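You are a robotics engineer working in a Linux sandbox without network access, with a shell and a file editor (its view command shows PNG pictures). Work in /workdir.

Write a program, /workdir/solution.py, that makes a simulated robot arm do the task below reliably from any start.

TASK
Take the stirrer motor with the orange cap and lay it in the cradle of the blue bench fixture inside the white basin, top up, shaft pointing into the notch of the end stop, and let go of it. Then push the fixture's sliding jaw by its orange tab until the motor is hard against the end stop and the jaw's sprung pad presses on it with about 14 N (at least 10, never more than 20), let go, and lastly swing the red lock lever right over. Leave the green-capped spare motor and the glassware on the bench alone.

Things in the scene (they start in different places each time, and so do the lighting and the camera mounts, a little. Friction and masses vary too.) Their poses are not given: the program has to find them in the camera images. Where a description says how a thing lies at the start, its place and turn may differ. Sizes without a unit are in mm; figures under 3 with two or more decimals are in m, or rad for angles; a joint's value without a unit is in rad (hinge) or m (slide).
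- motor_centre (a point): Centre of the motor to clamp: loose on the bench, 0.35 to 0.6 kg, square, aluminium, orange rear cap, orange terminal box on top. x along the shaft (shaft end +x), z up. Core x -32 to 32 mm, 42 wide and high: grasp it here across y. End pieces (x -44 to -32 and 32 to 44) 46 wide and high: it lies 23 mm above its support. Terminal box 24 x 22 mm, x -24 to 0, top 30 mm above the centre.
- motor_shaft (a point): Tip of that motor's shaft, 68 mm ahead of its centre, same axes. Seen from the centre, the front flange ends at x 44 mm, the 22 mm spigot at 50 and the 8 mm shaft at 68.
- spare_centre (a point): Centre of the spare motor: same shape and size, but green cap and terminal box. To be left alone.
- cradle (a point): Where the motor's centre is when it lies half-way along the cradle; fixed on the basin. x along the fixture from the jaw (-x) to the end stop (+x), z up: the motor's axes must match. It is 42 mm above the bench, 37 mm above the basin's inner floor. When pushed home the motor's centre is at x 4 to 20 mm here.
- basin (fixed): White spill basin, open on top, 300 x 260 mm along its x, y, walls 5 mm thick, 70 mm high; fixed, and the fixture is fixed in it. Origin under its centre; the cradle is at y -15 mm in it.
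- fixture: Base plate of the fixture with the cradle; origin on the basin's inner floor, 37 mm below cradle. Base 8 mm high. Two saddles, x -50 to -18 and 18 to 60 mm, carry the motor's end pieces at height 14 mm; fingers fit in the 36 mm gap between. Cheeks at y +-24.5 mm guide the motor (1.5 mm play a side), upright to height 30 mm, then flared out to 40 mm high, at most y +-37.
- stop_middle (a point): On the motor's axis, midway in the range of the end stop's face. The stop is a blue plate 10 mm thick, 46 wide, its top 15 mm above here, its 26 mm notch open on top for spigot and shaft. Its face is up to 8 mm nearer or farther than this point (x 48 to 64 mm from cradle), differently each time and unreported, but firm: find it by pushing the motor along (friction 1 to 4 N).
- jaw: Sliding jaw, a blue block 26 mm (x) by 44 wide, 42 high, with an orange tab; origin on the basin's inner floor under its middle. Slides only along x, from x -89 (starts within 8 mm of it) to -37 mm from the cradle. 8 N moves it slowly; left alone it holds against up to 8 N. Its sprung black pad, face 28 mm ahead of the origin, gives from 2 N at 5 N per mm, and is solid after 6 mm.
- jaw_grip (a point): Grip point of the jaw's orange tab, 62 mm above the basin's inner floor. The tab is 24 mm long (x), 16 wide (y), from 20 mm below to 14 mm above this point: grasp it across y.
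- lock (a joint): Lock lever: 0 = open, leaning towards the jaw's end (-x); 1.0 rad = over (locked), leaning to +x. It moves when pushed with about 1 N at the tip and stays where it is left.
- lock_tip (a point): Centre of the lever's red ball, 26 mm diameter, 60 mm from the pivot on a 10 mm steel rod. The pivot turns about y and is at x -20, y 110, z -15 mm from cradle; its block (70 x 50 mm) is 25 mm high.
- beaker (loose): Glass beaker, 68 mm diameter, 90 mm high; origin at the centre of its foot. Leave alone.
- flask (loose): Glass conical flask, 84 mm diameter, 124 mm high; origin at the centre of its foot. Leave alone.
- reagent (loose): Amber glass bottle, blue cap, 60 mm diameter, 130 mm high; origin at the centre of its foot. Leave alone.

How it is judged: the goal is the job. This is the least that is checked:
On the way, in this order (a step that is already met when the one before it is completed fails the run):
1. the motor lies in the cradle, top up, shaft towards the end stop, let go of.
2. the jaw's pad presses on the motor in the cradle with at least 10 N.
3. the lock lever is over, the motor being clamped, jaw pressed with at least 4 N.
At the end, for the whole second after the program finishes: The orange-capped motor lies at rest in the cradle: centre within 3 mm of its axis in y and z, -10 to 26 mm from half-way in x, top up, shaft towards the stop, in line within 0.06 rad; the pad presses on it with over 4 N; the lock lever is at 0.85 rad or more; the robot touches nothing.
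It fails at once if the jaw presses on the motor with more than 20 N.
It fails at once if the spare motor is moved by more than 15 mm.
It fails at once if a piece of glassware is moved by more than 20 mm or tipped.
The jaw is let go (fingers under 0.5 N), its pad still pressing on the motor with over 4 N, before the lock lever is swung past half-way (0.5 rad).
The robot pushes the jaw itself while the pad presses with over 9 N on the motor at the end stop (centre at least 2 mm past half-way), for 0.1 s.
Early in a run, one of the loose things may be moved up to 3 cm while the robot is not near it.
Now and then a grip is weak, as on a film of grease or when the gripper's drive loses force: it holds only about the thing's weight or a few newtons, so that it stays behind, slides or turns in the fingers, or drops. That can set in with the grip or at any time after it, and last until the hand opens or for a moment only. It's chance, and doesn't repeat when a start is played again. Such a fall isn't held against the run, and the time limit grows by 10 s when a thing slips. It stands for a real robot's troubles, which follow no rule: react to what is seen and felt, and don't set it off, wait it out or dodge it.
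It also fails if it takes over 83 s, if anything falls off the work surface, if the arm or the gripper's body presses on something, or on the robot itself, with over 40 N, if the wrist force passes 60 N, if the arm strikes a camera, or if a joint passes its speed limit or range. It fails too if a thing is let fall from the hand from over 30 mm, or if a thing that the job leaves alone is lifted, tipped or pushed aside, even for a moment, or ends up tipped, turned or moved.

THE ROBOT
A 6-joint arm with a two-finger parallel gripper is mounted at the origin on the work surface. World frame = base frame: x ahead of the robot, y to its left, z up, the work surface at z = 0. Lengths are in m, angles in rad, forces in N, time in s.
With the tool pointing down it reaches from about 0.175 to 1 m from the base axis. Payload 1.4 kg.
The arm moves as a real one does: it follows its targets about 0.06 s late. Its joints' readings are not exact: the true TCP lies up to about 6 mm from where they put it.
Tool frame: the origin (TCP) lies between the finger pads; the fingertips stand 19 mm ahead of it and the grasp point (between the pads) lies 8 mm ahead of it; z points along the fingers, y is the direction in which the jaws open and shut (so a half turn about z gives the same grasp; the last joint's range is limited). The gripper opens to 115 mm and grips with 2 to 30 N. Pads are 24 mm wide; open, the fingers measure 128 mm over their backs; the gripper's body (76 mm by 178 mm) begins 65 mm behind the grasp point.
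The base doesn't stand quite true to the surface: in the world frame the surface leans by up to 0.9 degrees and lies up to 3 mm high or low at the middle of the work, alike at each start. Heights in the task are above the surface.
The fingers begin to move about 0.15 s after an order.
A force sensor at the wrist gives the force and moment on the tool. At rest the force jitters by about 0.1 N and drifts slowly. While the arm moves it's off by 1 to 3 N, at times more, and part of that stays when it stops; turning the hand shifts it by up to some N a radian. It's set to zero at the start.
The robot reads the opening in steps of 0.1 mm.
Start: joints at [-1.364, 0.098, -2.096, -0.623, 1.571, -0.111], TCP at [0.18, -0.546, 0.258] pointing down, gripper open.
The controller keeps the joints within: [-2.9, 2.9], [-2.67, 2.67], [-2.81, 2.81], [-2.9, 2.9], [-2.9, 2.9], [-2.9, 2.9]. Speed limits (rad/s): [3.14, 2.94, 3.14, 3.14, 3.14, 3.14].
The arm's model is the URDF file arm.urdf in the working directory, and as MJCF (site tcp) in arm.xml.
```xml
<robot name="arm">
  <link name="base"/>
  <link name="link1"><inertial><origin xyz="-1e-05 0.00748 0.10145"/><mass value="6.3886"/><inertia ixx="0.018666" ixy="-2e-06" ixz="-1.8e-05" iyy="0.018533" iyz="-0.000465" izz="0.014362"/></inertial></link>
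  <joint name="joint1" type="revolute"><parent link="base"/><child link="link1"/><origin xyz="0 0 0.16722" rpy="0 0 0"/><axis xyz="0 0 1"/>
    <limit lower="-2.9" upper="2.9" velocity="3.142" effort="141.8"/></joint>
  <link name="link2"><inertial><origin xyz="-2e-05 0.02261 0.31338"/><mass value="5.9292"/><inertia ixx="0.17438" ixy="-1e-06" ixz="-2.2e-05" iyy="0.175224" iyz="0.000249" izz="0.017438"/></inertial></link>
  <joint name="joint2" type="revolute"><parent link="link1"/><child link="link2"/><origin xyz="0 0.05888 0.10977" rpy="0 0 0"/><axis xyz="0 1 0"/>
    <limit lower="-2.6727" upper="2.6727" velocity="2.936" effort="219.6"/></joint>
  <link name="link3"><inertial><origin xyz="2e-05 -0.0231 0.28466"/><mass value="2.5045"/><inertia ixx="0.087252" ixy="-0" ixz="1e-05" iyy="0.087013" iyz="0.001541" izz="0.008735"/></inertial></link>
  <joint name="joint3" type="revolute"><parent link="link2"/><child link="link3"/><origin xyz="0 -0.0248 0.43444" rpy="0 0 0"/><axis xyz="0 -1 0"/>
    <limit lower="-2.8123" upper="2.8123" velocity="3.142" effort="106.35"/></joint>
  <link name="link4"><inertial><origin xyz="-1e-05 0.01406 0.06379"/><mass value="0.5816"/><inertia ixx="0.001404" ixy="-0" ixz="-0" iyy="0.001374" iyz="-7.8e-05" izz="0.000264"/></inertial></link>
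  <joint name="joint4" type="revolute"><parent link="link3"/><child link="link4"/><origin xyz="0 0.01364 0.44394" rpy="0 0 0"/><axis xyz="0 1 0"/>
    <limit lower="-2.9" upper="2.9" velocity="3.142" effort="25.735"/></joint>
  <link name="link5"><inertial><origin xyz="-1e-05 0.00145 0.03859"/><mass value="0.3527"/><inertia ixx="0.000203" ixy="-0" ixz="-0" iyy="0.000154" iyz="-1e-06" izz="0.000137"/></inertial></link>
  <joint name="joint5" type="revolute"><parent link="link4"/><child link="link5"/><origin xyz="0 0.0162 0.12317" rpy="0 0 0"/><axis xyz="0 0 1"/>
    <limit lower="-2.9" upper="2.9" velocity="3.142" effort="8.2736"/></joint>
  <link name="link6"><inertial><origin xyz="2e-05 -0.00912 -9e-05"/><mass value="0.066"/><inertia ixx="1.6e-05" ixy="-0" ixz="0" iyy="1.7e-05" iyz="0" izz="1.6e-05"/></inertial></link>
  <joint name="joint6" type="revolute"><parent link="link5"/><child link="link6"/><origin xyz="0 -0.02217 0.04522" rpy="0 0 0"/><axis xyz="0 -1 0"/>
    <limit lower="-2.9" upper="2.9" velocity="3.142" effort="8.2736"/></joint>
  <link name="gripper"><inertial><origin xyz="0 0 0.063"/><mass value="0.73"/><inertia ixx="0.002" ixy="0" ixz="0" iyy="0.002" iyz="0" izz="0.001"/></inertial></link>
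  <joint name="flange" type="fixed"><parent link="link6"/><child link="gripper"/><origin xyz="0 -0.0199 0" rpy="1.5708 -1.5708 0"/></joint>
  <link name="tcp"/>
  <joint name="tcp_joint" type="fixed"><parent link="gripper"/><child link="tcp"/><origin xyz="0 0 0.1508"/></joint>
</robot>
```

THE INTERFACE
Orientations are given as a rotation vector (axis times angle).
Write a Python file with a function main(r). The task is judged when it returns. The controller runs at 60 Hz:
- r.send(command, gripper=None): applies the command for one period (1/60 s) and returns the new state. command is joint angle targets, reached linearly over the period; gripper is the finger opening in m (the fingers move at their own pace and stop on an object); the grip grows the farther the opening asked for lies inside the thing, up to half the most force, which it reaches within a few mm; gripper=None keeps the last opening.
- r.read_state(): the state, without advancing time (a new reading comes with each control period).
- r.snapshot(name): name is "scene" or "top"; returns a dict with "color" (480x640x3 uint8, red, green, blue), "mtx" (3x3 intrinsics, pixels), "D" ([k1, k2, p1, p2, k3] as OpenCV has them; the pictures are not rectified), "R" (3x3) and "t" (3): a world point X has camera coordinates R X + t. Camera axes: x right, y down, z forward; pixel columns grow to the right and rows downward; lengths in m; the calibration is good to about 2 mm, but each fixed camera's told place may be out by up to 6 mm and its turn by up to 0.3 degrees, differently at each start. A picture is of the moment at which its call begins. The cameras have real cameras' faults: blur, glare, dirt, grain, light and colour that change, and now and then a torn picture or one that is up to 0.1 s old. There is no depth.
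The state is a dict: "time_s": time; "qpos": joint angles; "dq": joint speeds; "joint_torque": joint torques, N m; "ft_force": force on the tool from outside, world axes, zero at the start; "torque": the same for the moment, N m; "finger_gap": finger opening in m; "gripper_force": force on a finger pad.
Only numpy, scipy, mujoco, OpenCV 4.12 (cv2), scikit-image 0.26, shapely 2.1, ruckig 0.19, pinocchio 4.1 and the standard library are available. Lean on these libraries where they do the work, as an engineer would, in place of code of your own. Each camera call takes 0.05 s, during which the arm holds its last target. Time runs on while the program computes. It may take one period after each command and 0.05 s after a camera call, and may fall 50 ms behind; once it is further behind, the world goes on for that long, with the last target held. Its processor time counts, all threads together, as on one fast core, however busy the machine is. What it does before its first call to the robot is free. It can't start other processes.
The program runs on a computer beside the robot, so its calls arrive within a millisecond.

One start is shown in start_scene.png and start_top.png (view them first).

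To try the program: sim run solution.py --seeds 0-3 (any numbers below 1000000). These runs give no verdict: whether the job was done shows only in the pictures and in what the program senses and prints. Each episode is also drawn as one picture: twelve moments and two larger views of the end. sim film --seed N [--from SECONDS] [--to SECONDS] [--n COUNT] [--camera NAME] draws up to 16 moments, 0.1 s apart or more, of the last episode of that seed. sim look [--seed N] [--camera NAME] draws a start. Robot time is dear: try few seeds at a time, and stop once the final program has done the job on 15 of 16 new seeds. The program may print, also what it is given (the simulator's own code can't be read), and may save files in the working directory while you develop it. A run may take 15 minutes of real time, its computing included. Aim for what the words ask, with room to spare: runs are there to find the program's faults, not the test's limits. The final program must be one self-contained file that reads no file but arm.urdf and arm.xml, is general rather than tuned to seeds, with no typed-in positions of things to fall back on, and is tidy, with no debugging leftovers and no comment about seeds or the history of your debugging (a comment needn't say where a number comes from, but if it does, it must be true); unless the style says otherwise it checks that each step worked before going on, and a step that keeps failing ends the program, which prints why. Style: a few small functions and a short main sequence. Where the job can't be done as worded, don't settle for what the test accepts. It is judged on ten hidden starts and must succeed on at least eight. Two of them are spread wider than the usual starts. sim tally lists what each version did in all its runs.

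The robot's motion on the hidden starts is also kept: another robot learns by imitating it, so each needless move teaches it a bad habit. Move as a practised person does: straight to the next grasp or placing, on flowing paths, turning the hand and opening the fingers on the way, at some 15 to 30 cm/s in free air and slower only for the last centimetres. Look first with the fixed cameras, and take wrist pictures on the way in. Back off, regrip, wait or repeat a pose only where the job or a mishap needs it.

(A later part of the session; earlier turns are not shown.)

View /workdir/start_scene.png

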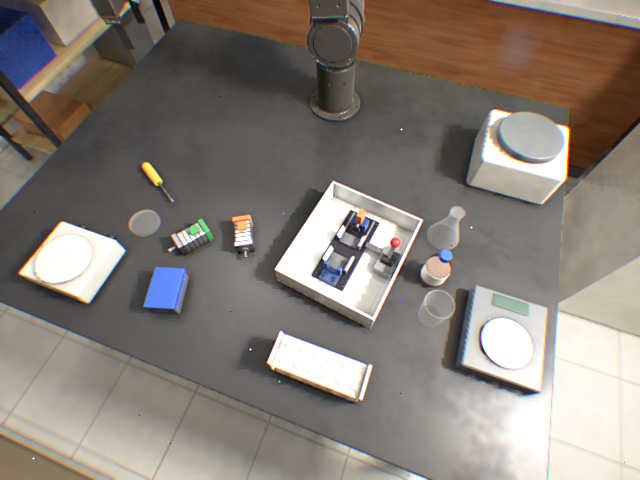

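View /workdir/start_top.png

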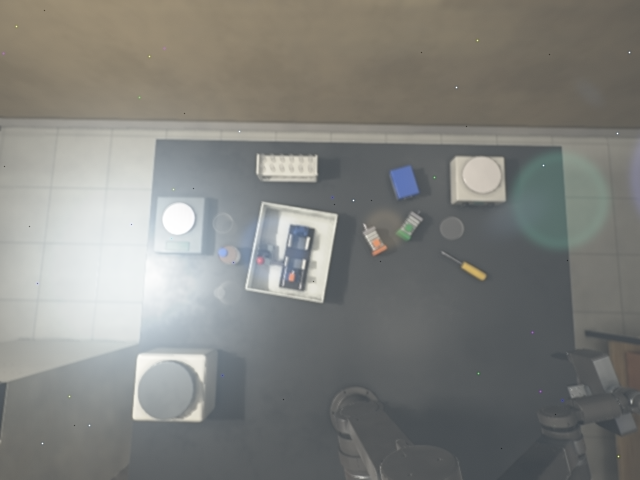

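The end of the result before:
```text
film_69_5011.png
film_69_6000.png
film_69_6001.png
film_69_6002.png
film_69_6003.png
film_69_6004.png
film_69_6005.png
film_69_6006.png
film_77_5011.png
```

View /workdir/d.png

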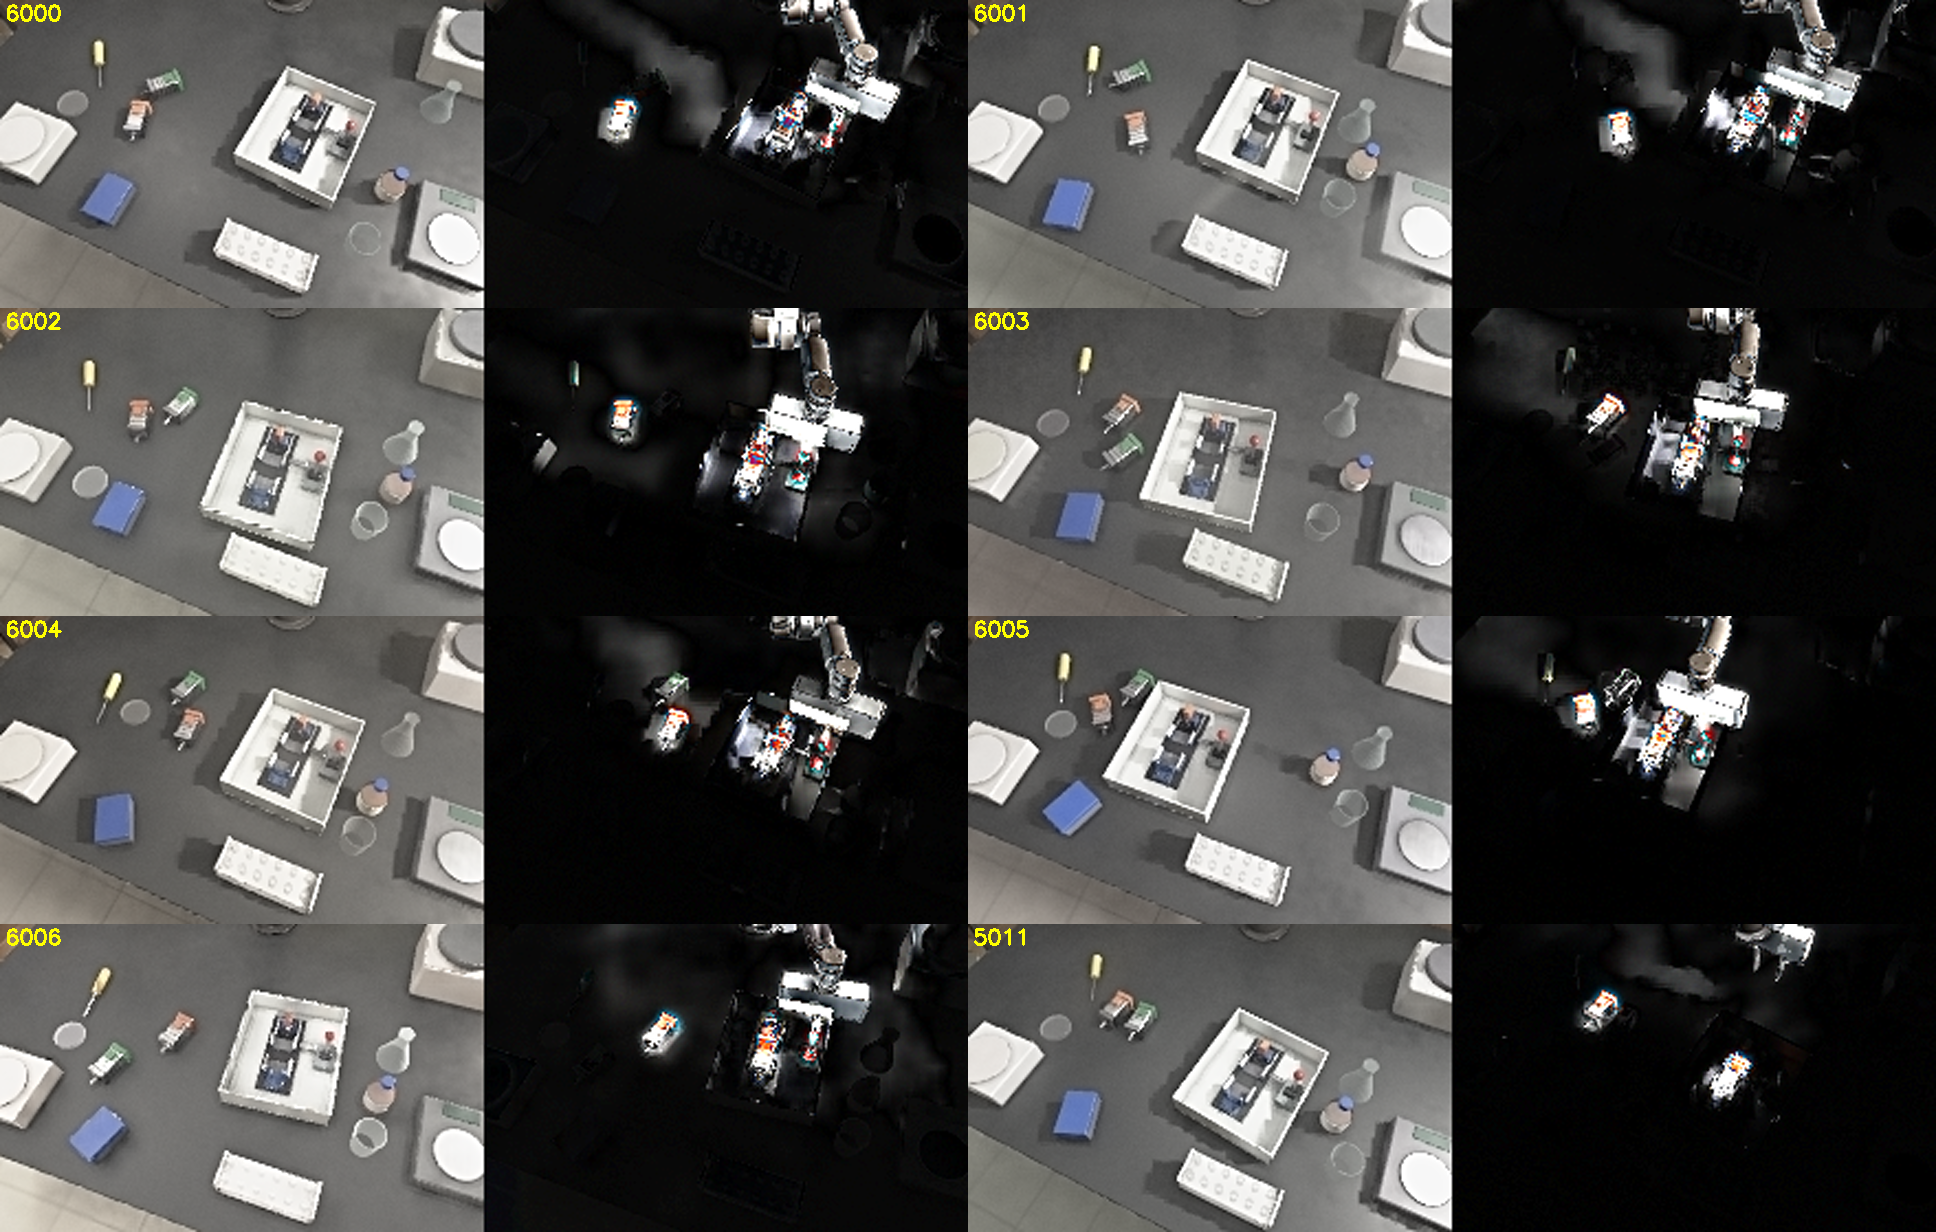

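```bash
cd /workdir; cp $(sim film --seed 6005 --from 0 --to 7.5 --n 16 | grep -o '/workdir.*png') a.png; cp $(sim film --seed 6004 --from 0 --to 7.5 --n 16 | grep -o '/workdir.*png') b.png; python -c "
import cv2,numpy as np
for n,(x,y) in(('a',(55,55)),('b',(70,55))):
    im=cv2.imread(n+'.png'); print(im.shape); h,w=im.shape[0]//4,im.shape[1]//4
    T=[cv2.resize(im[r*h+y:r*h+y+80,c*w+x:c*w+x+90],None,fx=4,fy=4,interpolation=cv2.INTER_CUBIC) for r in range(4) for c in range(4)]
    for i,t in enumerate(T): cv2.putText(t,'%.1f'%(i*.5),(5,20),0,.7,(0,255,255),2)
    cv2.imwrite(n+'2.png',np.vstack([np.hstack(T[k:k+4]) for k in range(0,16,4)]))"
```

View /workdir/a2.png

View /workdir/b2.png

```text
(900, 1200, 3)
(900, 1200, 3)
```

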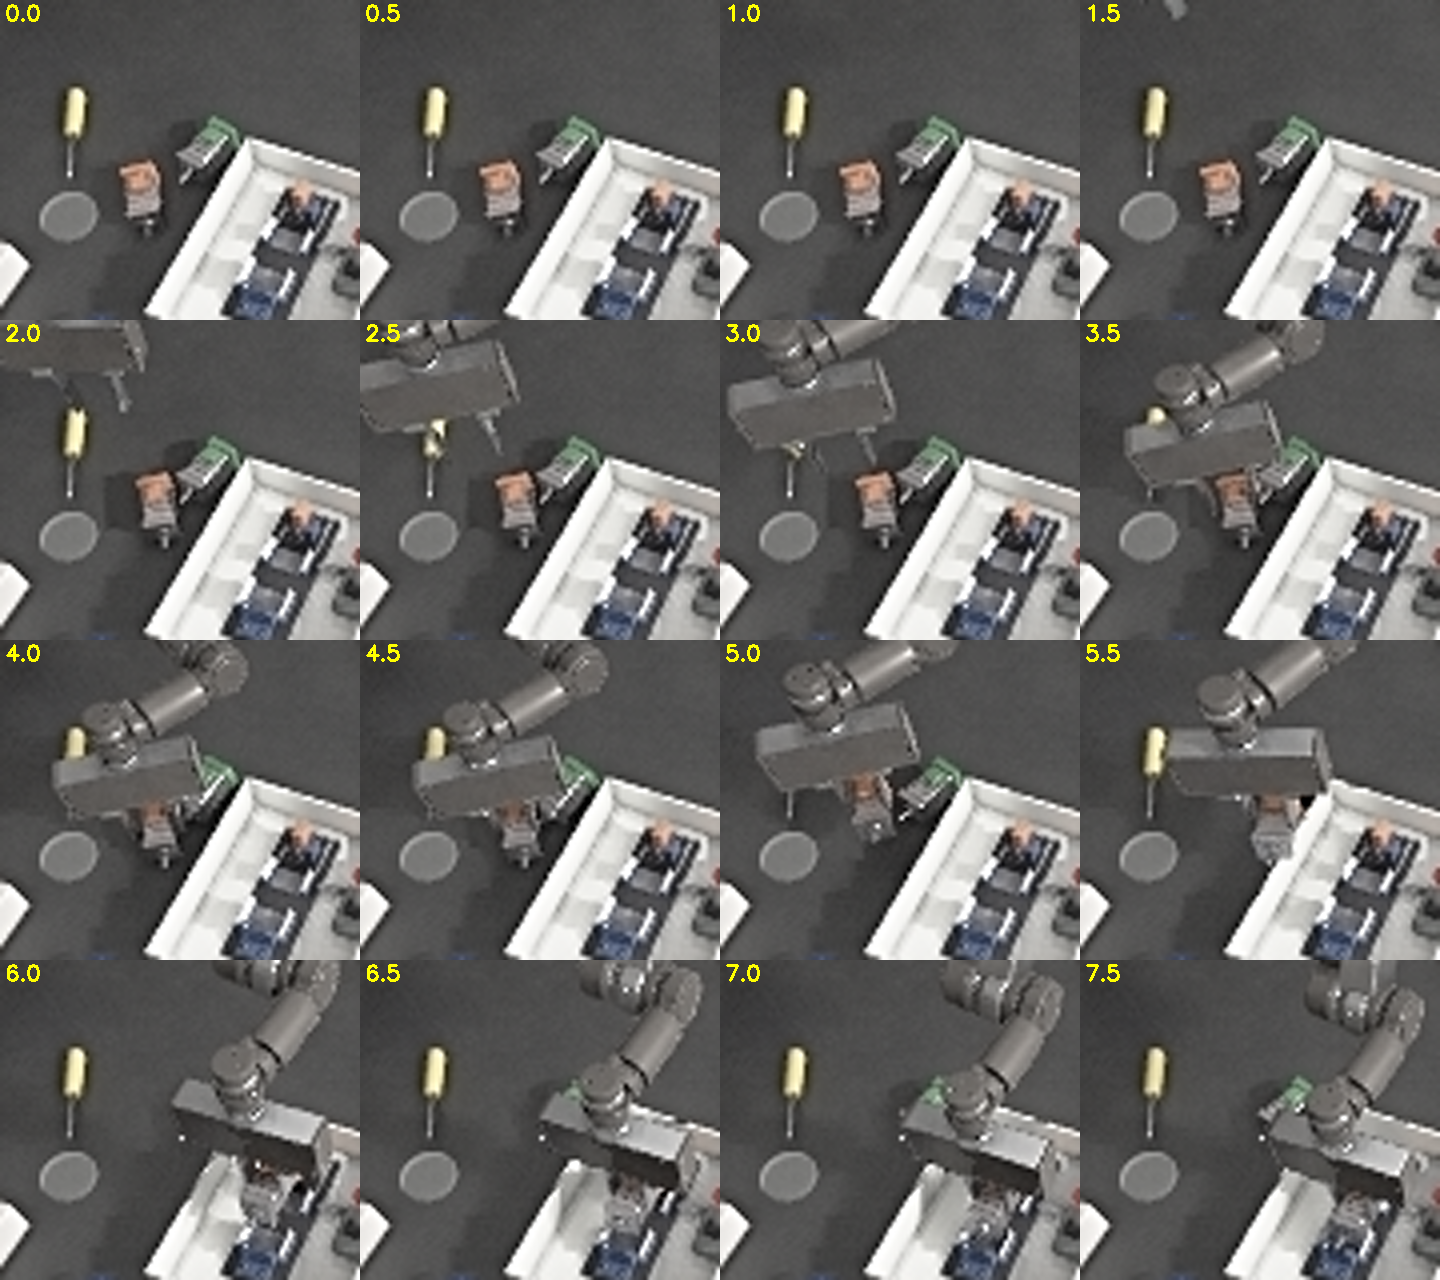

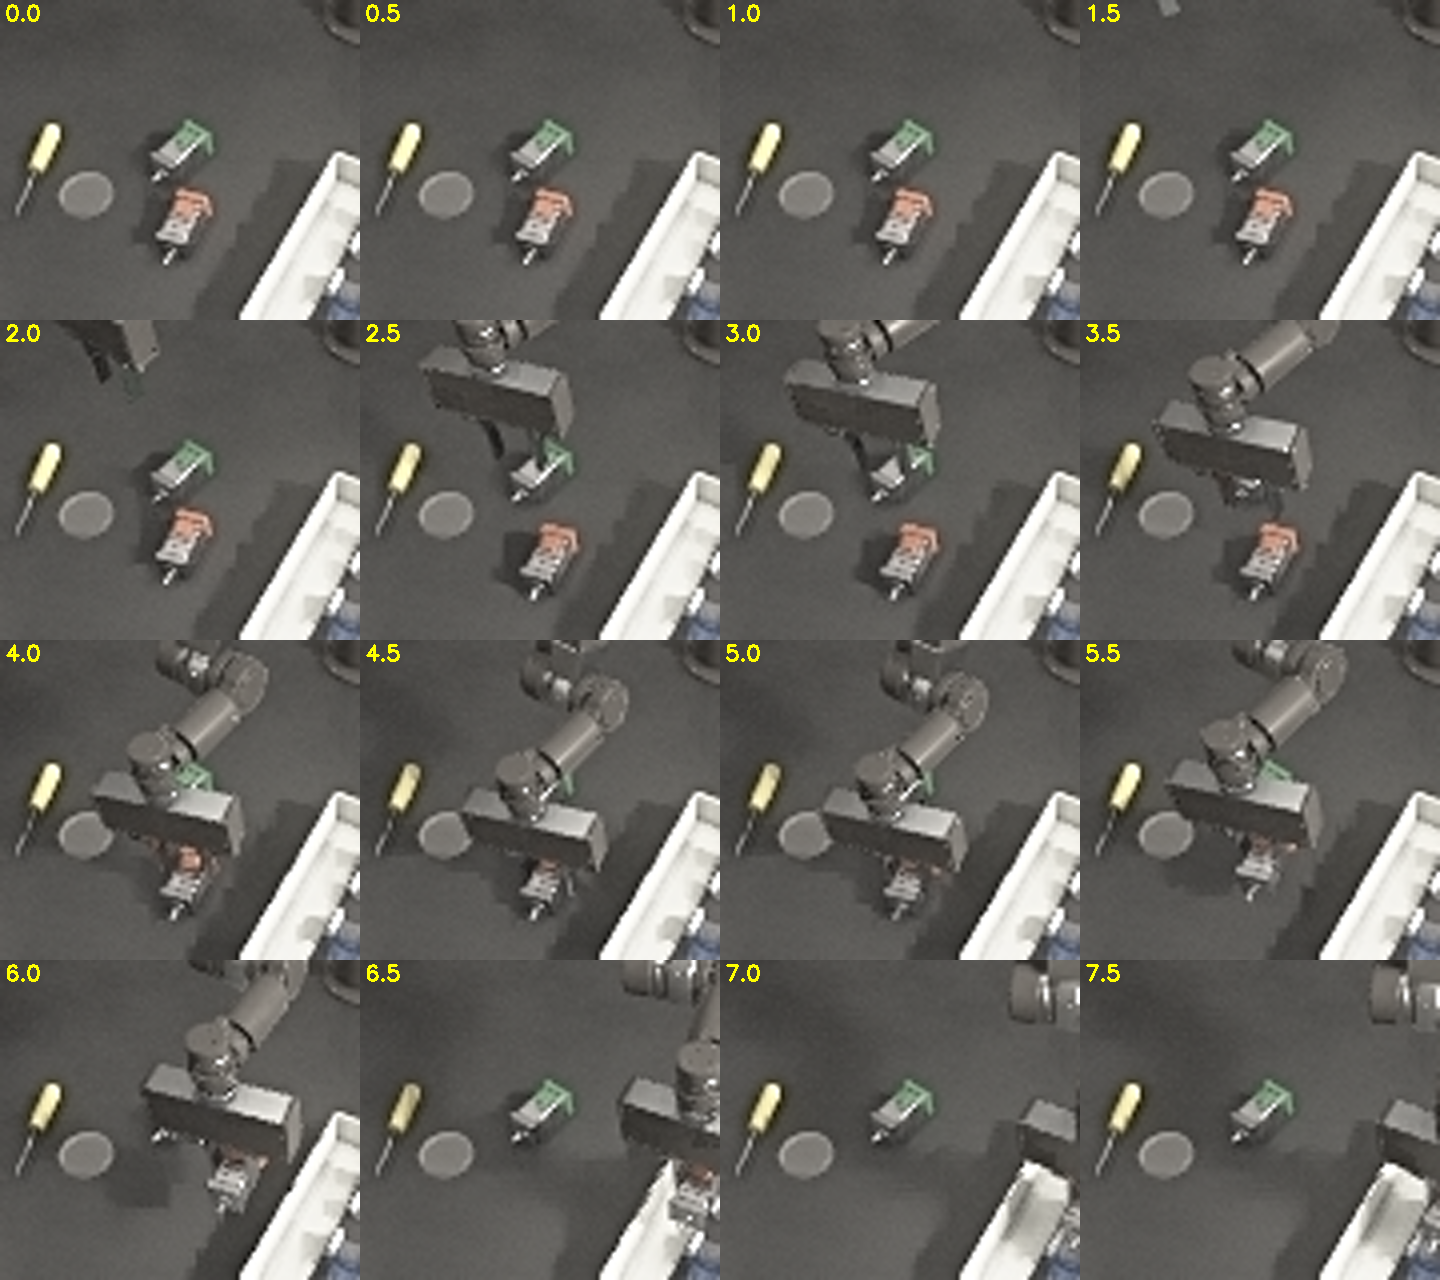

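```bash
cd /workdir && cat -n solution.py
```

```bash
cd /workdir && cat ed.py dev.py t8.py; ls; sim tally | tail -40
```

```text
     1	"""Lay the orange-capped motor in the cradle, clamp it with the sliding jaw and lock the lever.
     2	
     3	A pose is an array (x, y, z, yaw) in m and rad; the hand always points down. Offsets from a
     4	pose and the shapes of things are in mm. The scene camera's calibration is too rough for the
     5	cradle, so before each close approach the hand is found in the same picture as its goal, and
     6	the goal is corrected by the difference between where the hand is seen and where it is.
     7	"""
     8	import itertools
     9	
    10	import cv2
    11	import mujoco
    12	import numpy as np
    13	from scipy.ndimage import median_filter
    14	from scipy.optimize import least_squares
    15	from scipy.special import expit
    16	
    17	RATE = 60
    18	TRIES = 3
    19	FOUND, CONFIRMED = 0.66, 0.55  # least correlation for the motor: when searched for, and where it was laid
    20	
    21	# Calibration of this cell.
    22	BENCH = (0.00055, 0.0078, -0.0112)  # height a + b x + c y (m), measured by touching the bench
    23	FRINGE = (0.9946, 1.0, 1.0059)      # zooms that undo the lens's colour fringes (red, green, blue)
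    24	JAW_DAMPING = 0.06                  # N per mm/s, measured by pushing the jaw at two speeds
    25	
    26	OPEN, GRIP, SHUT = 0.060, 0.030, 0.004  # finger openings (m)
    27	FAST, BRISK, NEAR = 0.28, 0.19, 0.10    # speeds (m/s)
    28	CLAMP, BUMP = 14.0, 15.0                # the pad's force, and the force that counts as a bump (N)
    29	
    30	# Distances (mm).
    31	GRASP = 14             # TCP above the motor's centre, so that the motor hangs a little below the pads
    32	CARRY = 90             # TCP above the cradle at which the held motor clears the basin's rim
    33	CLEAR = 72             # TCP above the cradle at which the empty fingers clear the tab
    34	LAY_X = -1.5           # along the cradle, where the motor misses both the pad and the end stop
    35	TCP_TO_CLAMPED = 93    # from the TCP, pushing behind the tab, to the clamped motor's centre
    36	
    37	
    38	class Failed(Exception):
    39	    """A step could not be done."""
    40	
    41	
    42	# ---------------------------------------------------------------- geometry
    43	
    44	def turn(yaw):
    45	    c, s = np.cos(yaw), np.sin(yaw)
    46	    return np.array([[c, -s, 0], [s, c, 0], [0, 0, 1]])
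    47	
    48	
    49	def to_world(pose, mm):
    50	    return np.asarray(mm) / 1000 @ turn(pose[3]).T + pose[:3]
    51	
    52	
    53	def to_local(pose, point):
    54	    return (point[:3] - pose[:3]) @ turn(pose[3]) * 1000
    55	
    56	
    57	def at(pose, x, y, z):
    58	    """The pose shifted along its own axes."""
    59	    return np.r_[to_world(pose, (x, y, z)), pose[3]]
    60	
    61	
    62	def on_bench(point, height, yaw):
    63	    """The pose `height` mm above the bench at a point's x and y."""
    64	    return np.r_[point[:2], np.dot(BENCH, (1, point[0], point[1])) + height / 1000, yaw]
    65	
    66	
    67	def box(x, y, z):
    68	    return np.array(list(itertools.product(x, y, z)), float)
    69	
    70	
    71	# Upper parts first: terminal box, tops of cap, flange and core, shaft, body, rear cap.
    72	MOTOR = [box((-24, 0), (-11, 11), (21, 30)), box((-44, -32), (-23, 23), (23, 23)),
    73	         box((32, 44), (-23, 23), (23, 23)), box((-32, 32), (-21, 21), (21, 21)),
    74	         box((50, 68), (-4, 4), (-3, 3)), box((-32, 44), (-21, 21), (-21, 21)),
    75	         box((-44, -32), (-23, 23), (-23, 23))]
    76	ORANGE_PARTS = [0, 1, 6]
    77	BASIN = box((-150, 150), (-115, 145), (-42, 28))  # from the cradle, as are the ball and the tab
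    78	BALL_OPEN, BALL_OVER, TAB = np.array([(-49, 110, 38), (9, 110, 38), (-85, 0, 27)])
    79	HAND = box((-20.5, 20.5), (-89, 89), (75, 147))   # the hand's visible body, from the TCP
    80	HAND_TOP = box((-20, 20), (-82.5, 82.5), (147,))  # its bright top face
    81	
    82	
    83	# ---------------------------------------------------------------- seeing
    84	
    85	class View:
    86	    """The median of three scene pictures, as brightness and as warmth (red or orange) less any glare."""
    87	
    88	    def __init__(self, shots):
    89	        self.camera = shots[0]
    90	        a, b, c = (shot["color"] for shot in shots)
    91	        median = np.maximum(np.minimum(a, b), np.minimum(np.maximum(a, b), c))
    92	        mtx = self.camera["mtx"]
    93	        red, green, blue = (
    94	            cv2.undistort(plane, mtx @ np.diag([1 / zoom, 1 / zoom, 1]), self.camera["D"], None, mtx)
    95	            for plane, zoom in zip(cv2.split(median.astype(np.float32)), FRINGE))
    96	        self.grey = (red + green + blue) / 3
    97	        warm = red - np.minimum(green, blue)
    98	        veil = median_filter(cv2.resize(warm, (80, 60), interpolation=cv2.INTER_AREA), 9)
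    99	        self.warm = cv2.GaussianBlur(warm, (0, 0), 0.6) - cv2.resize(veil, (640, 480))
   100	        self.eye = -self.camera["R"].T @ self.camera["t"]
   101	
   102	    def pixels(self, points):
   103	        rays = (points - self.eye) @ (self.camera["mtx"] @ self.camera["R"]).T
   104	        return rays[..., :2] / rays[..., 2:]
   105	
   106	    def point(self, pixel, z):
   107	        ray = np.linalg.solve(self.camera["mtx"] @ self.camera["R"], (*pixel, 1))
   108	        return self.eye + ray * (z - self.eye[2]) / ray[2]
   109	
   110	    def spots(self, height):
   111	        """The strongest warm patches within reach, as points `height` mm above the bench."""
   112	        soft = cv2.GaussianBlur(self.warm, (0, 0), 3)
   113	        rows, cols = np.nonzero((soft > 15) & (soft == cv2.dilate(soft, np.ones((21, 21)))))
   114	        points = []
   115	        for row, col in sorted(zip(rows, cols), key=lambda peak: -soft[peak]):
   116	            patch = cv2.getRectSubPix(self.warm, (25, 25), (float(col), float(row)))
   117	            m = cv2.moments(np.maximum(patch - 0.4 * soft[row, col], 0))
   118	            pixel = (col - 12 + m["m10"] / m["m00"], row - 12 + m["m01"] / m["m00"])
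   119	            point = self.point(pixel, height / 1000)
   120	            if point[0] > 0.15 and np.hypot(*point[:2]) < 0.87:
   121	                points.append(point)
   122	        return points[:10]
   123	
   124	
   125	def outline(view, shape, pose):
   126	    """The corners of a convex shape that outline it in the picture, in order."""
   127	    uv = view.pixels(to_world(pose, shape)).astype(np.float32)
   128	    return shape[cv2.convexHull(uv, returnPoints=False)[:, 0]]
   129	
   130	
   131	def inward_normals(sides):
   132	    return sides[:, ::-1] * (-1, 1) / np.linalg.norm(sides, axis=1, keepdims=True)
   133	
   134	
   135	def fit_edges(view, pose, span, bright, other=None):
   136	    """Move pose by up to span (x, y, yaw) until the shapes' outlines lie on edges; also a 0..1 score.
   137	
   138	    The shape `bright` is lighter than what surrounds it; `other` may be lighter or darker.
   139	    """
   140	    pieces, signed = [], []
   141	    for shape in [bright] if other is None else [bright, other]:
   142	        corners = outline(view, shape, pose)
   143	        for a, b in zip(corners, np.roll(corners, -1, axis=0)):
   144	            length = np.linalg.norm(np.diff(view.pixels(to_world(pose, [a, b])), axis=0))
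   145	            count = min(round(length / 7), 5)
   146	            pieces += list(np.linspace(a, b, 8 * count + 2)[1:-1].reshape(count, 8, 3))
   147	            signed += [[shape is bright]] * count
   148	    uv = view.pixels(to_world(pose, pieces))
   149	    inward = inward_normals(uv[:, -1] - uv[:, 0])
   150	    axes = np.array([np.insert(d, 2, 0) for d in np.diag(span) if d.any()])
   151	    moved = np.array([view.pixels(to_world(pose + d, pieces)) for d in axes])
   152	    shifts = ((moved - uv).mean(2) * inward).sum(2)
   153	
   154	    # The mean step in brightness across each piece of outline, every eighth of a pixel.
   155	    reach = int(10 * np.abs(shifts).sum(0).max()) + 20
   156	    across = np.arange(-reach - 4, reach + 5)[:, None] / 8 * inward[:, None]
   157	    probes = (uv[:, :, None] + across[:, None]).astype(np.float32)
   158	    grey = cv2.GaussianBlur(view.grey, (0, 0), 0.6)
   159	    profile = np.array([cv2.remap(grey, probe, None, cv2.INTER_CUBIC).mean(0) for probe in probes])
   160	    step = profile[:, 8:] - profile[:, :-8]
   161	    step = np.where(signed, np.maximum(step, 0), 0.6 * np.abs(step))
   162	    step /= cv2.dilate(step, np.ones((1, 17))) + 8
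   163	
   164	    best = np.zeros(len(axes))
   165	    for width, count in ((1, 21), (0.15, 9), (0.04, 9)):
   166	        grid = best + list(itertools.product(np.linspace(-width, width, count), repeat=len(axes)))
   167	        scores = step[np.arange(len(step)), np.rint(8 * grid @ shifts).astype(int) + reach].mean(1)
   168	        best = grid[scores.argmax()]
   169	    return pose + best @ axes, scores.max()
   170	
   171	
   172	def find_cradle(view):
   173	    """Guess the basin's pose from the red ball and the orange tab, then fit its outline."""
   174	    fits = []
   175	    baseline = (BALL_OPEN - TAB)[:2] / 1000
   176	    for ball, tab in itertools.permutations(view.spots(76), 2):
   177	        line = (ball - tab)[:2]
   178	        if abs(np.hypot(*line) - np.hypot(*baseline)) < 0.02:
   179	            heading = np.arctan2(line[1], line[0]) - np.arctan2(baseline[1], baseline[0])
   180	            for yaw in heading + np.array([-0.3, -0.15, 0, 0.15, 0.3]):  # glare can displace the tab's spot
   181	                pose = on_bench(ball - turn(yaw) @ BALL_OPEN / 1000, 42, yaw)
   182	                fits.append(fit_edges(view, pose, (0.015, 0.015, 0.1), BASIN))
   183	    if not fits:
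   184	        return None
   185	    pose, score = fit_edges(view, max(fits, key=lambda fit: fit[1])[0], (0.004, 0.004, 0.02), BASIN)
   186	    return pose if score > 0.5 else None
   187	
   188	
   189	def motor_layers(view, pose, pixels):
   190	    """The share of each pixel taken by each part of the motor and, last, by the background."""
   191	    free, layers = np.ones(len(pixels)), []
   192	    for part in MOTOR:
   193	        hull = cv2.convexHull(view.pixels(to_world(pose, part)).astype(np.float32))[:, 0]
   194	        inward = inward_normals(np.roll(hull, -1, axis=0) - hull)
   195	        depth = (inward @ pixels.T - (inward * hull).sum(1, keepdims=True)).min(0)
   196	        layers.append(free * expit(depth / 0.55))
   197	        free = free - layers[-1]
   198	    return np.array(layers + [free]).T
   199	
   200	
   201	def pixels_around(view, points, margin):
   202	    mask = np.zeros((480, 640), np.uint8)
   203	    hull = cv2.convexHull(np.rint(view.pixels(points)).astype(np.int32))
   204	    cv2.fillConvexPoly(mask, hull, 1)
   205	    cv2.polylines(mask, [hull], True, 1, 2 * margin)
   206	    return cv2.findNonZero(mask)[:, 0]
   207	
   208	
   209	def orange_match(view, pose):
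   210	    """Correlation between the orange in the picture and that of a motor at this pose."""
   211	    pixels = pixels_around(view, to_world(pose, box((-44, 12), (-26, 26), (-23, 30))), 3)
   212	    drawn = motor_layers(view, pose, pixels)[:, ORANGE_PARTS].sum(1)
   213	    return np.corrcoef(drawn, np.tanh(view.warm[pixels[:, 1], pixels[:, 0]] / 80))[0, 1]
   214	
   215	
   216	def fit_motor(view, pose, shading):
   217	    """Refine x, y and yaw by drawing the motor; `shading` weighs brightness against orange."""
   218	    pixels = pixels_around(view, to_world(pose, np.vstack(MOTOR)), 3)
   219	    seen = np.dstack([view.warm, shading * view.grey])[pixels[:, 1], pixels[:, 0]]
   220	    axes = np.diag([0.001, 0.001, 0, 0.02])[[0, 1, 3]]
   221	    start = np.full(3, 3.0)  # not zero, since the solver scales its steps by the start
   222	
   223	    def misfit(p):
   224	        layers = motor_layers(view, pose + (p - start) @ axes, pixels)
   225	        colours = np.linalg.solve(layers.T @ layers + 1e-3 * np.eye(layers.shape[1]), layers.T @ seen)
   226	        return (layers @ colours - seen).ravel()
   227	
   228	    fit = least_squares(misfit, start, loss="soft_l1", f_scale=15, diff_step=0.03, ftol=1e-3, max_nfev=12)
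   229	    return pose + (fit.x - start) @ axes
   230	
   231	
   232	def guess_motor(view, cradle, spot):
   233	    """The motor pose that best explains a warm spot, on the bench, in the basin or on the fixture."""
   234	    x, y, _ = to_local(cradle, spot)
   235	    height = 42 if abs(x + 25) < 50 and abs(y) < 35 else 28 if abs(x) < 145 and abs(y - 15) < 125 else 23
   236	    centre = np.rint(view.pixels(spot))
   237	    z = on_bench(spot, height + 22, 0)[2]
   238	    window = centre + np.mgrid[-17:18, -17:18].T.reshape(-1, 2)
   239	    patch = np.tanh(cv2.getRectSubPix(view.warm, (51, 51), tuple(centre)) / 80)
   240	    guesses = []
   241	    for yaw in np.linspace(-np.pi, np.pi, 20, False):
   242	        drawn = motor_layers(view, at(np.r_[view.point(centre, z), yaw], 28, 0, -22), window)
   243	        template = drawn[:, ORANGE_PARTS].sum(1).reshape(35, 35).astype(np.float32)
   244	        _, score, _, corner = cv2.minMaxLoc(cv2.matchTemplate(patch, template, cv2.TM_CCOEFF_NORMED))
   245	        guesses.append((score, at(np.r_[view.point(centre + corner - 8, z), yaw], 28, 0, -22)))
   246	    return max(guesses, key=lambda guess: guess[0])[1]
   247	
   248	
   249	def find_motor(view, cradle, near=None):
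   250	    """The orange-capped motor lying top up, anywhere or only near a pose; None if it is not seen."""
   251	    fixture = view.pixels(to_world(cradle, [TAB, BALL_OPEN]))
   252	    spots = [spot for spot in view.spots(45) if np.linalg.norm(fixture - view.pixels(spot), axis=1).min() > 7
   253	             and (near is None or np.hypot(*(spot - near[:3])[:2]) < 0.17)]
   254	    guesses = [cradle] + [guess_motor(view, cradle, spot) for spot in spots]
   255	    guesses.sort(key=lambda pose: -orange_match(view, pose))
   256	    motor = max((fit_motor(view, pose, 0) for pose in guesses[:2]), key=lambda pose: orange_match(view, pose))
   257	    if motor[2] < on_bench(motor, 26, 0)[2]:  # against the plain bench, brightness helps too
   258	        motor = fit_motor(view, motor, 0.4)
   259	    return motor if orange_match(view, motor) > FOUND else None
   260	
   261	
   262	def in_cradle(motor, cradle):
   263	    x, y, _ = to_local(cradle, motor)
   264	    return -11 < x < 24 and abs(y) < 5 and np.cos(motor[3] - cradle[3]) > np.cos(0.15)
   265	
   266	
   267	def sees_motor_laid(view, cradle):
   268	    motor = fit_motor(view, at(cradle, LAY_X, 0, 0), 0)
   269	    return orange_match(view, motor) > CONFIRMED and in_cradle(motor, cradle)
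   270	
   271	
   272	def sees_lever_over(view, cradle):
   273	    balls = [to_local(cradle, spot) for spot in view.spots(80)]
   274	    return any(np.hypot(*(ball - BALL_OVER)[:2]) < 9 for ball in balls)
   275	
   276	
   277	# ---------------------------------------------------------------- moving
   278	
   279	class Arm:
   280	    """Cartesian control of the downward-pointing hand."""
   281	
   282	    def __init__(self, robot):
   283	        self.model = mujoco.MjModel.from_xml_path("arm.xml")
   284	        self.data = mujoco.MjData(self.model)
   285	        self.robot = robot
   286	        self.state = robot.read_state()
   287	        self.joints = np.array(self.state["qpos"])
   288	        self.target = self.pose()
   289	        self.opening = self.state["finger_gap"]
   290	        self.offset = np.zeros(4)
   291	        self.view = None
   292	
   293	    def frame(self, joints):
   294	        self.data.qpos[:] = joints
   295	        mujoco.mj_kinematics(self.model, self.data)
   296	        return self.data.site_xpos[0].copy(), self.data.site_xmat[0].reshape(3, 3).copy()
   297	
   298	    def pose(self, anchor=0.0):
   299	        """The measured pose, a slight tilt taken out about the point `anchor` m above the TCP."""
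   300	        position, axes = self.frame(self.state["qpos"])
   301	        position -= anchor * (axes[:, 2] + (0, 0, 1))
   302	        return np.r_[position, np.arctan2(axes[1, 0], axes[0, 0])]
   303	
   304	    def force(self):
   305	        """The force on the hand along its heading, to its left and upward."""
   306	        return self.state["ft_force"] @ turn(self.target[3])
   307	
   308	    def holding(self):
   309	        return 0.039 < self.state["finger_gap"] < 0.049
   310	
   311	    def step(self, target):
   312	        wanted = turn(target[3]) @ np.diag([1.0, -1.0, -1.0])
   313	        jacobian = np.zeros((6, 6))
   314	        for _ in range(2):
   315	            position, axes = self.frame(self.joints)
   316	            mujoco.mj_comPos(self.model, self.data)
   317	            mujoco.mj_jacSite(self.model, self.data, jacobian[:3], jacobian[3:], 0)
   318	            error = np.r_[target[:3] - position, cv2.Rodrigues(wanted @ axes.T)[0].ravel()]
   319	            self.joints = self.joints + np.linalg.solve(jacobian, error)
   320	        if np.any(np.abs(self.joints) > self.model.jnt_range[:, 1] - 0.02):
   321	            raise Failed("the hand's goal is beyond a joint's range")
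   322	        self.target = target
   323	        self.state = self.robot.send(self.joints, self.opening)
   324	
   325	    def wait(self, seconds, until=lambda: False):
   326	        for _ in range(round(seconds * RATE)):
   327	            self.step(self.target)
   328	            if until():
   329	                break
   330	
   331	    def move(self, *legs, until=lambda: False, ease=0.5):
   332	        """Flow along (pose, speed) legs with rounded corners; False if `until` cut the move short."""
   333	        path = [self.target]
   334	        for pose, speed in legs:
   335	            change = pose - path[-1]
   336	            seconds = max(np.linalg.norm(change[:3]) / speed, abs(change[3]) / 1.3)
   337	            path += list(np.linspace(path[-1], pose, round(seconds * RATE) + 2)[1:])
   338	        window = np.hanning(round(ease * RATE) + 2)[1:-1]
   339	        path = np.pad(path, ((len(window) - 1,) * 2, (0, 0)), "edge")
   340	        for target in np.array([np.convolve(c, window / window.sum(), "valid") for c in path.T]).T[2:]:
   341	            self.step(target)
   342	            if until():
   343	                return False
   344	        return True
   345	
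   346	    def rise(self, height):
   347	        """A leg straight up to a height, or none if the hand is there already."""
   348	        return [(np.r_[self.target[:2], height, self.target[3]], BRISK)] if self.target[2] < height else []
   349	
   350	    def move_gently(self, *legs, each_step=lambda: None):
   351	        """Move among obstacles; on bumping into one, stop pressing at once and return False."""
   352	        start = self.state["ft_force"]
   353	
   354	        def bumped():
   355	            each_step()
   356	            return np.linalg.norm(self.state["ft_force"] - start) > BUMP
   357	
   358	        if self.move(*legs, until=bumped, ease=0.4):
   359	            return True
   360	        self.step(at(self.pose(), 0, 0, 2))
   361	        return False
   362	
   363	    def look(self):
   364	        """Take a view; `state` is then that of the moment of its middle picture."""
   365	        first = self.robot.snapshot("scene")
   366	        self.state = self.robot.read_state()
   367	        self.view = View([first, self.robot.snapshot("scene"), self.robot.snapshot("scene")])
   368	        return self.view
   369	
   370	    def register(self):
   371	        """Look for the hand and update `offset`, which turns a seen pose into one for the arm."""
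   372	        view, hand = self.look(), self.pose(anchor=0.13)
   373	        seen, score = fit_edges(view, hand, (0.018, 0.018, 0), HAND_TOP, HAND)
   374	        if score > 0.2:
   375	            self.offset = hand - seen
   376	        return score > 0.2
   377	
   378	
   379	# ---------------------------------------------------------------- the job
   380	
   381	def survey(arm):
   382	    for _ in range(TRIES):
   383	        cradle = find_cradle(arm.look())
   384	        motor = None if cradle is None else find_motor(arm.view, cradle)
   385	        if motor is not None:
   386	            return cradle, motor
   387	    raise Failed("cannot find the basin and the motor")
   388	
   389	
   390	def sight_motor(arm, cradle, guess):
   391	    """Pause short of the motor, clear of the camera's line of sight, and see where it lies now."""
   392	    arm.opening = OPEN
   393	    away = (guess[:3] - arm.view.eye)[:2]
   394	    for distance in (0.055, 0.11, 0.17):
   395	        lookout = at(guess, 0, 0, 115) + np.r_[distance * away / np.hypot(*away), 0, 0]
   396	        arm.move(*arm.rise(at(cradle, 0, 0, CLEAR)[2]), (lookout, FAST))
   397	        motor = find_motor(arm.view, cradle, guess) if arm.register() else None
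   398	        if motor is not None:
   399	            return motor
   400	    raise Failed("cannot see the hand and the motor lying top up")
   401	
   402	
   403	def grasp(arm, motor):
   404	    """Take hold of the motor's core; False after a bump or if the grip feels wrong."""
   405	    grip = at(motor + arm.offset, 0, 0, GRASP)
   406	    if not arm.move_gently((at(grip, 0, 0, 70), BRISK), (at(grip, 0, 0, 12), 0.13), (grip, 0.07)):
   407	        return False
   408	    arm.opening = GRIP
   409	    arm.wait(0.7, until=lambda: arm.state["gripper_force"] > 12)
   410	    arm.wait(0.1)
   411	    return arm.holding() and arm.state["gripper_force"] > 8
   412	
   413	
   414	def carry(arm, cradle):
   415	    """Bring the motor to just above the cradle; False if it leaves the fingers."""
   416	    over = at(cradle + arm.offset, LAY_X, 0, CARRY)
   417	    return arm.move(*arm.rise(over[2]), (over, FAST), (at(over, 0, 0, -28), NEAR),
   418	                    until=lambda: not arm.holding())
   419	
   420	
   421	def lay(arm, cradle):
   422	    """Lower the motor between the cheeks, yielding to them, and let go once it is borne.
   423	
   424	    True if it was felt to land at the height of the saddles.
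   425	    """
   426	    arm.register()
   427	    seat = at(cradle + arm.offset, LAY_X, 0, GRASP)
   428	    free, speed, borne = arm.force(), 0.0, 0
   429	    for _ in range(6 * RATE):
   430	        _, side, up = arm.force() - free
   431	        x, y, height = to_local(seat, arm.target)
   432	        borne = borne + 1 if up > 6.5 and (abs(side) < 3 or height < 1) else 0
   433	        if borne > (2 if height < 2 else 15) or height < -6 or not arm.holding():
   434	            break
   435	        speed = min(speed + 5, 70, (10 + 1.4 * max(height, 0)) * max(1 - up / 11, -0.3))
   436	        give = 2.5 * (side - np.clip(side, -1.2, 1.2)) / RATE
   437	        arm.step(at(arm.target, -0.08 * x, give - 0.08 * y, -speed / RATE))
   438	        seat = at(seat, 0, give, 0)
   439	    seated = arm.holding() and borne > 0 and abs(to_local(seat, arm.pose())[2]) < 2.5
   440	    arm.opening = OPEN
   441	    arm.wait(0.6, until=lambda: arm.state["finger_gap"] > 0.052)
   442	    return seated
   443	
   444	
   445	def go_behind_tab(arm, cradle):
   446	    """Pass over the motor and the tab, shutting the fingers on the way, and come down behind it."""
   447	    behind = at(cradle + arm.offset, -118, 0, 36)
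   448	    over = at(cradle + arm.offset, -118, 0, CLEAR)
   449	
   450	    def shut_when_clear():
   451	        if to_local(behind, arm.target)[2] > 12:
   452	            arm.opening = SHUT
   453	
   454	    return arm.move_gently(*arm.rise(over[2]), (over, 0.22), (behind, NEAR), each_step=shut_when_clear)
   455	
   456	
   457	def load(arm, cradle, motor):
   458	    """Get the motor into the cradle, picking it up afresh after a slip; ends behind the tab."""
   459	    for _ in range(TRIES + 1):
   460	        motor = sight_motor(arm, cradle, motor)
   461	        seated = in_cradle(motor, cradle)
   462	        if seated or (grasp(arm, motor) and carry(arm, cradle)):
   463	            seated = seated or lay(arm, cradle)
   464	            if go_behind_tab(arm, cradle) and (seated or sees_motor_laid(arm.look(), cradle)):
   465	                print("The motor lies in the cradle.")
   466	                return
   467	        print("The motor is not in the cradle yet; going for it again.")
   468	        motor = on_bench(arm.target, 23, arm.target[3])
   469	        arm.opening = OPEN
   470	        arm.wait(0.4)
   471	    raise Failed("could not lay the motor in the cradle")
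   472	
   473	
   474	def push_jaw(arm, fixture):
   475	    """Push the tab until the force is CLAMP above the jaw's own friction, felt while it slides free.
   476	
   477	    The shut fingers bear on the tab's rear face: a pinch slips at about the 22 N that this takes.
   478	    """
   479	    free, speed, touched, sliding, friction = arm.force(), 0.0, None, [], 8.0
   480	    for _ in range(8 * RATE):
   481	        back, _, up = arm.force() - free
   482	        x = to_local(fixture, arm.pose())[0]
   483	        if touched is None and -back > 5:
   484	            touched = x
   485	        if touched is not None and 1.5 < x - touched < 5:
   486	            sliding.append(-back - JAW_DAMPING * speed)
   487	            friction = np.clip(np.median(sliding), 6.5, 9.5)
   488	        pad = max(-back - friction, 0)
   489	        if pad > CLAMP or x > -64:
   490	            break
   491	        speed = min(speed + 2, 2 + 1.7 * (CLAMP - pad))
   492	        arm.step(at(arm.target, speed / RATE, 0, 0.25 * up / RATE))
   493	    return pad > CLAMP
   494	
   495	
   496	def clamp(arm, cradle):
   497	    fixture = cradle + arm.offset
   498	    for _ in range(TRIES):
   499	        pressed = push_jaw(arm, fixture)
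   500	        arm.wait(0.25)
   501	        motor_x = to_local(fixture, arm.pose())[0] + TCP_TO_CLAMPED
   502	        if pressed and -2 < motor_x < 26:  # where a motor against the end stop can be
   503	            print(f"The motor is clamped {motor_x:.0f} mm past half-way.")
   504	            return
   505	        arm.move((at(arm.target, -12, 0, 0), 0.04), ease=0.2)
   506	        if not go_behind_tab(arm, cradle):
   507	            break
   508	    raise Failed("could not clamp the motor against the end stop")
   509	
   510	
   511	def sweep_lever(arm, fixture, approach):
   512	    """Follow the approach legs and go on pushing the ball until the lever's stop is felt."""
   513	    pushes = []
   514	
   515	    def at_stop():
   516	        pushes.append(-arm.force()[0])
   517	        return to_local(fixture, arm.target)[0] > -22 and pushes[-1] - np.median(pushes[-20:]) > 3
   518	
   519	    arm.move(*approach, (at(fixture, -24, 110, 50), NEAR), (at(fixture, -9, 110, 50), 0.02),
   520	             until=at_stop, ease=0.4)
   521	
   522	
   523	def lock(arm, cradle):
   524	    """Ease off the tab, swing the lever over with the shut fingers and withdraw."""
   525	    fixture = cradle + arm.offset
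   526	    ready = at(fixture, -86, 110, 50)
   527	    approach = [(at(arm.target, -13, 0, 0), 0.04), (ready, BRISK)]
   528	    for _ in range(TRIES):
   529	        sweep_lever(arm, fixture, approach)
   530	        arm.move((at(arm.target, -12, 0, 3), NEAR), (at(arm.target, -25, 0, 45), BRISK), ease=0.3)
   531	        if sees_lever_over(arm.look(), cradle):
   532	            return
   533	        approach = [(at(ready, 0, 0, 45), BRISK), (ready, NEAR)]
   534	    raise Failed("could not swing the lock lever over")
   535	
   536	
   537	def main(r):
   538	    arm = Arm(r)
   539	    try:
   540	        cradle, motor = survey(arm)
   541	        load(arm, cradle, motor)
   542	        clamp(arm, cradle)
   543	        lock(arm, cradle)
   544	        print("The lock lever is over.")
   545	    except Failed as reason:
   546	        print("Stopped:", reason)
```

```text
s=open('solution.py').read()
def rep(a,b):
    global s
    assert s.count(a)==1,a
    s=s.replace(a,b)
def cut(a,b,new):
    global s
    i=s.index(a); j=s.index(b,i) if b else len(s); s=s[:i]+new+s[j:]
def save(): open('solution.py','w').write(s)
import pickle,numpy as np,sys,types
S=types.ModuleType('S'); exec(compile(open('solution.py').read(),'solution.py','exec'),S.__dict__)
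np.set_printoptions(precision=4,suppress=True,linewidth=200)
def main(r):
    log=[];pics=[];info={}
    step,look=S.Arm.step,S.Arm.look
    def tag():
        f=sys._getframe(2)
        while f.f_code.co_name in('move','wait','see','<lambda>'): f=f.f_back
        return f.f_code.co_name
    def st(a,t):
        step(a,t); s=a.state; log.append((tag(),np.r_[s['time_s'],t,a.pose(),s['ft_force'],s['torque'],s['finger_gap'],s['gripper_force']],a.offset))
    class R:
        send=staticmethod(r.send); read_state=staticmethod(r.read_state); shots=[]
        def snapshot(s,n): x=r.snapshot(n); s.shots.append(x); return x
    p=R()
    def lk(a):
        v=look(a); pics.append((tag(),a.state['time_s'],a.pose(.13),p.shots[-3:])); return v
    S.Arm.step,S.Arm.look=st,lk
    try: S.main(p)
    finally:
        c=S.find_cradle(S.View(pics[0][3])); f='data/r_%d_%d.pkl'%(c[0]*1e3,abs(c[1])*1e3); print(f,'t=%.1f'%log[-1][1][0]); pickle.dump(dict(log=log,pics=pics,cradle=c),open(f,'wb'))
from dv import *
import pickle
from multiprocessing import Pool
from shapely import Polygon,union_all
L=pickle.load(open('data/looks.pk','rb'))
def R(p,x,y): return Polygon(S.to_world(p,[(x[0],y[0],0),(x[1],y[0],0),(x[1],y[1],0),(x[0],y[1],0)])[:,:2]*1e3)
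def job(s):
    v=S.View([L[s]]*3); c=S.find_cradle(v); m=S.find_motor(v,c)
    w=S.View([dict(L[s],color=L[s]['color'][...,[1,0,2]].copy())]*3); im=cv2.GaussianBlur(L[s]['color'].astype('f4'),(0,0),.7); w.warm=np.maximum(im[...,1]-np.maximum(im[...,0],im[...,2]),0)*1.5
    g=S.find_motor(w,c)
    if g is None: return s,99,99,99
    F=union_all([R(m,(-12,12),(30,36.5)),R(m,(-12,12),(-36.5,-30))])
    return s,round(F.distance(R(c,(-150,150),(-115,145)))),round(F.distance(union_all([R(g,(-44,44),(-23,23)),R(g,(44,68),(-4,4))]))),round(np.hypot(*(g-m)[:2])*1e3)
X=Pool(4).map(job,range(100,180))
for k in(1,2,3): print(sorted(X,key=lambda r:r[k])[:6])
print(sum(r[1]==r[2]==99 for r in X))
a.png
a2.png
arm.urdf
arm.xml
b.png
b2.png
ca.py
capture.py
d.png
data
dev.py
dv.py
ed.py
ends.png
ex1.py
ex2.py
f.txt
f7001.png
fault_a.py
fault_b.py
fault_c.py
fault_d.py
fault_e.py
hg.py
hg2.py
lk.py
lk0.py
looks
off.py
pics
probe.py
s2.py
s3.py
scene_all.png
sh.py
show.py
sol_v2.py
sol_v3.py
sol_v4.py
solution.py
start_scene.png
start_top.png
t.py
t10.py
t2.py
t3.py
t4.py
t5.py
t6.py
t7.py
t8.py
t9.py
top_all.png
v0.py
v1.py
z.png
z2.png
versions 1-1: 13 runs
version 2, ex1.py: 2 runs, on seeds 7,9; peak wrist force 65 N, highest fall 2 mm, largest shift of a thing to be left alone 0 mm
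version 3, ex2.py: 4 runs, on seeds 0-1,5,7; peak wrist force 42 N, highest fall 0 mm, largest shift of a thing to be left alone 0 mm
version 4, dev.py: 17 runs, on seeds 3,7,9,20-26,110,118,128,146,170-171; peak wrist force 34 N, highest fall 6 mm, largest shift of a thing to be left alone 0 mm
version 5, fault_a.py: 1 runs, on seeds 146; peak wrist force 27 N, highest fall 3 mm, largest shift of a thing to be left alone 0 mm
version 6, fault_b.py: 3 runs, on seeds 34,128; peak wrist force 61 N, highest fall 66 mm, largest shift of a thing to be left alone 0 mm
version 7, fault_c.py: 1 runs, on seeds 31; peak wrist force 6 N, highest fall 31 mm, largest shift of a thing to be left alone 32 mm
version 8, fault_d.py: 1 runs, on seeds 32; peak wrist force 26 N, highest fall 31 mm, largest shift of a thing to be left alone 0 mm
version 9, fault_e.py: 2 runs, on seeds 33; peak wrist force 42 N, highest fall 17 mm, largest shift of a thing to be left alone 27 mm
version 10, probe.py: 1 runs, on seeds 40; peak wrist force 27 N, highest fall 0 mm, largest shift of a thing to be left alone 0 mm
version 11, solution.py: 16 runs, on seeds 5000-5015; peak wrist force 27 N, highest fall 0 mm, largest shift of a thing to be left alone 0 mm
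version 12, solution.py: 8 runs, on seeds 5011,6000-6006; peak wrist force 27 N, highest fall 0 mm, largest shift of a thing to be left alone 8 mm
version 13, solution.py as it stands: 18 runs, on seeds 24,5011,7000-7015; peak wrist force 27 N, highest fall 0 mm, largest shift of a thing to be left alone 0 mm
```

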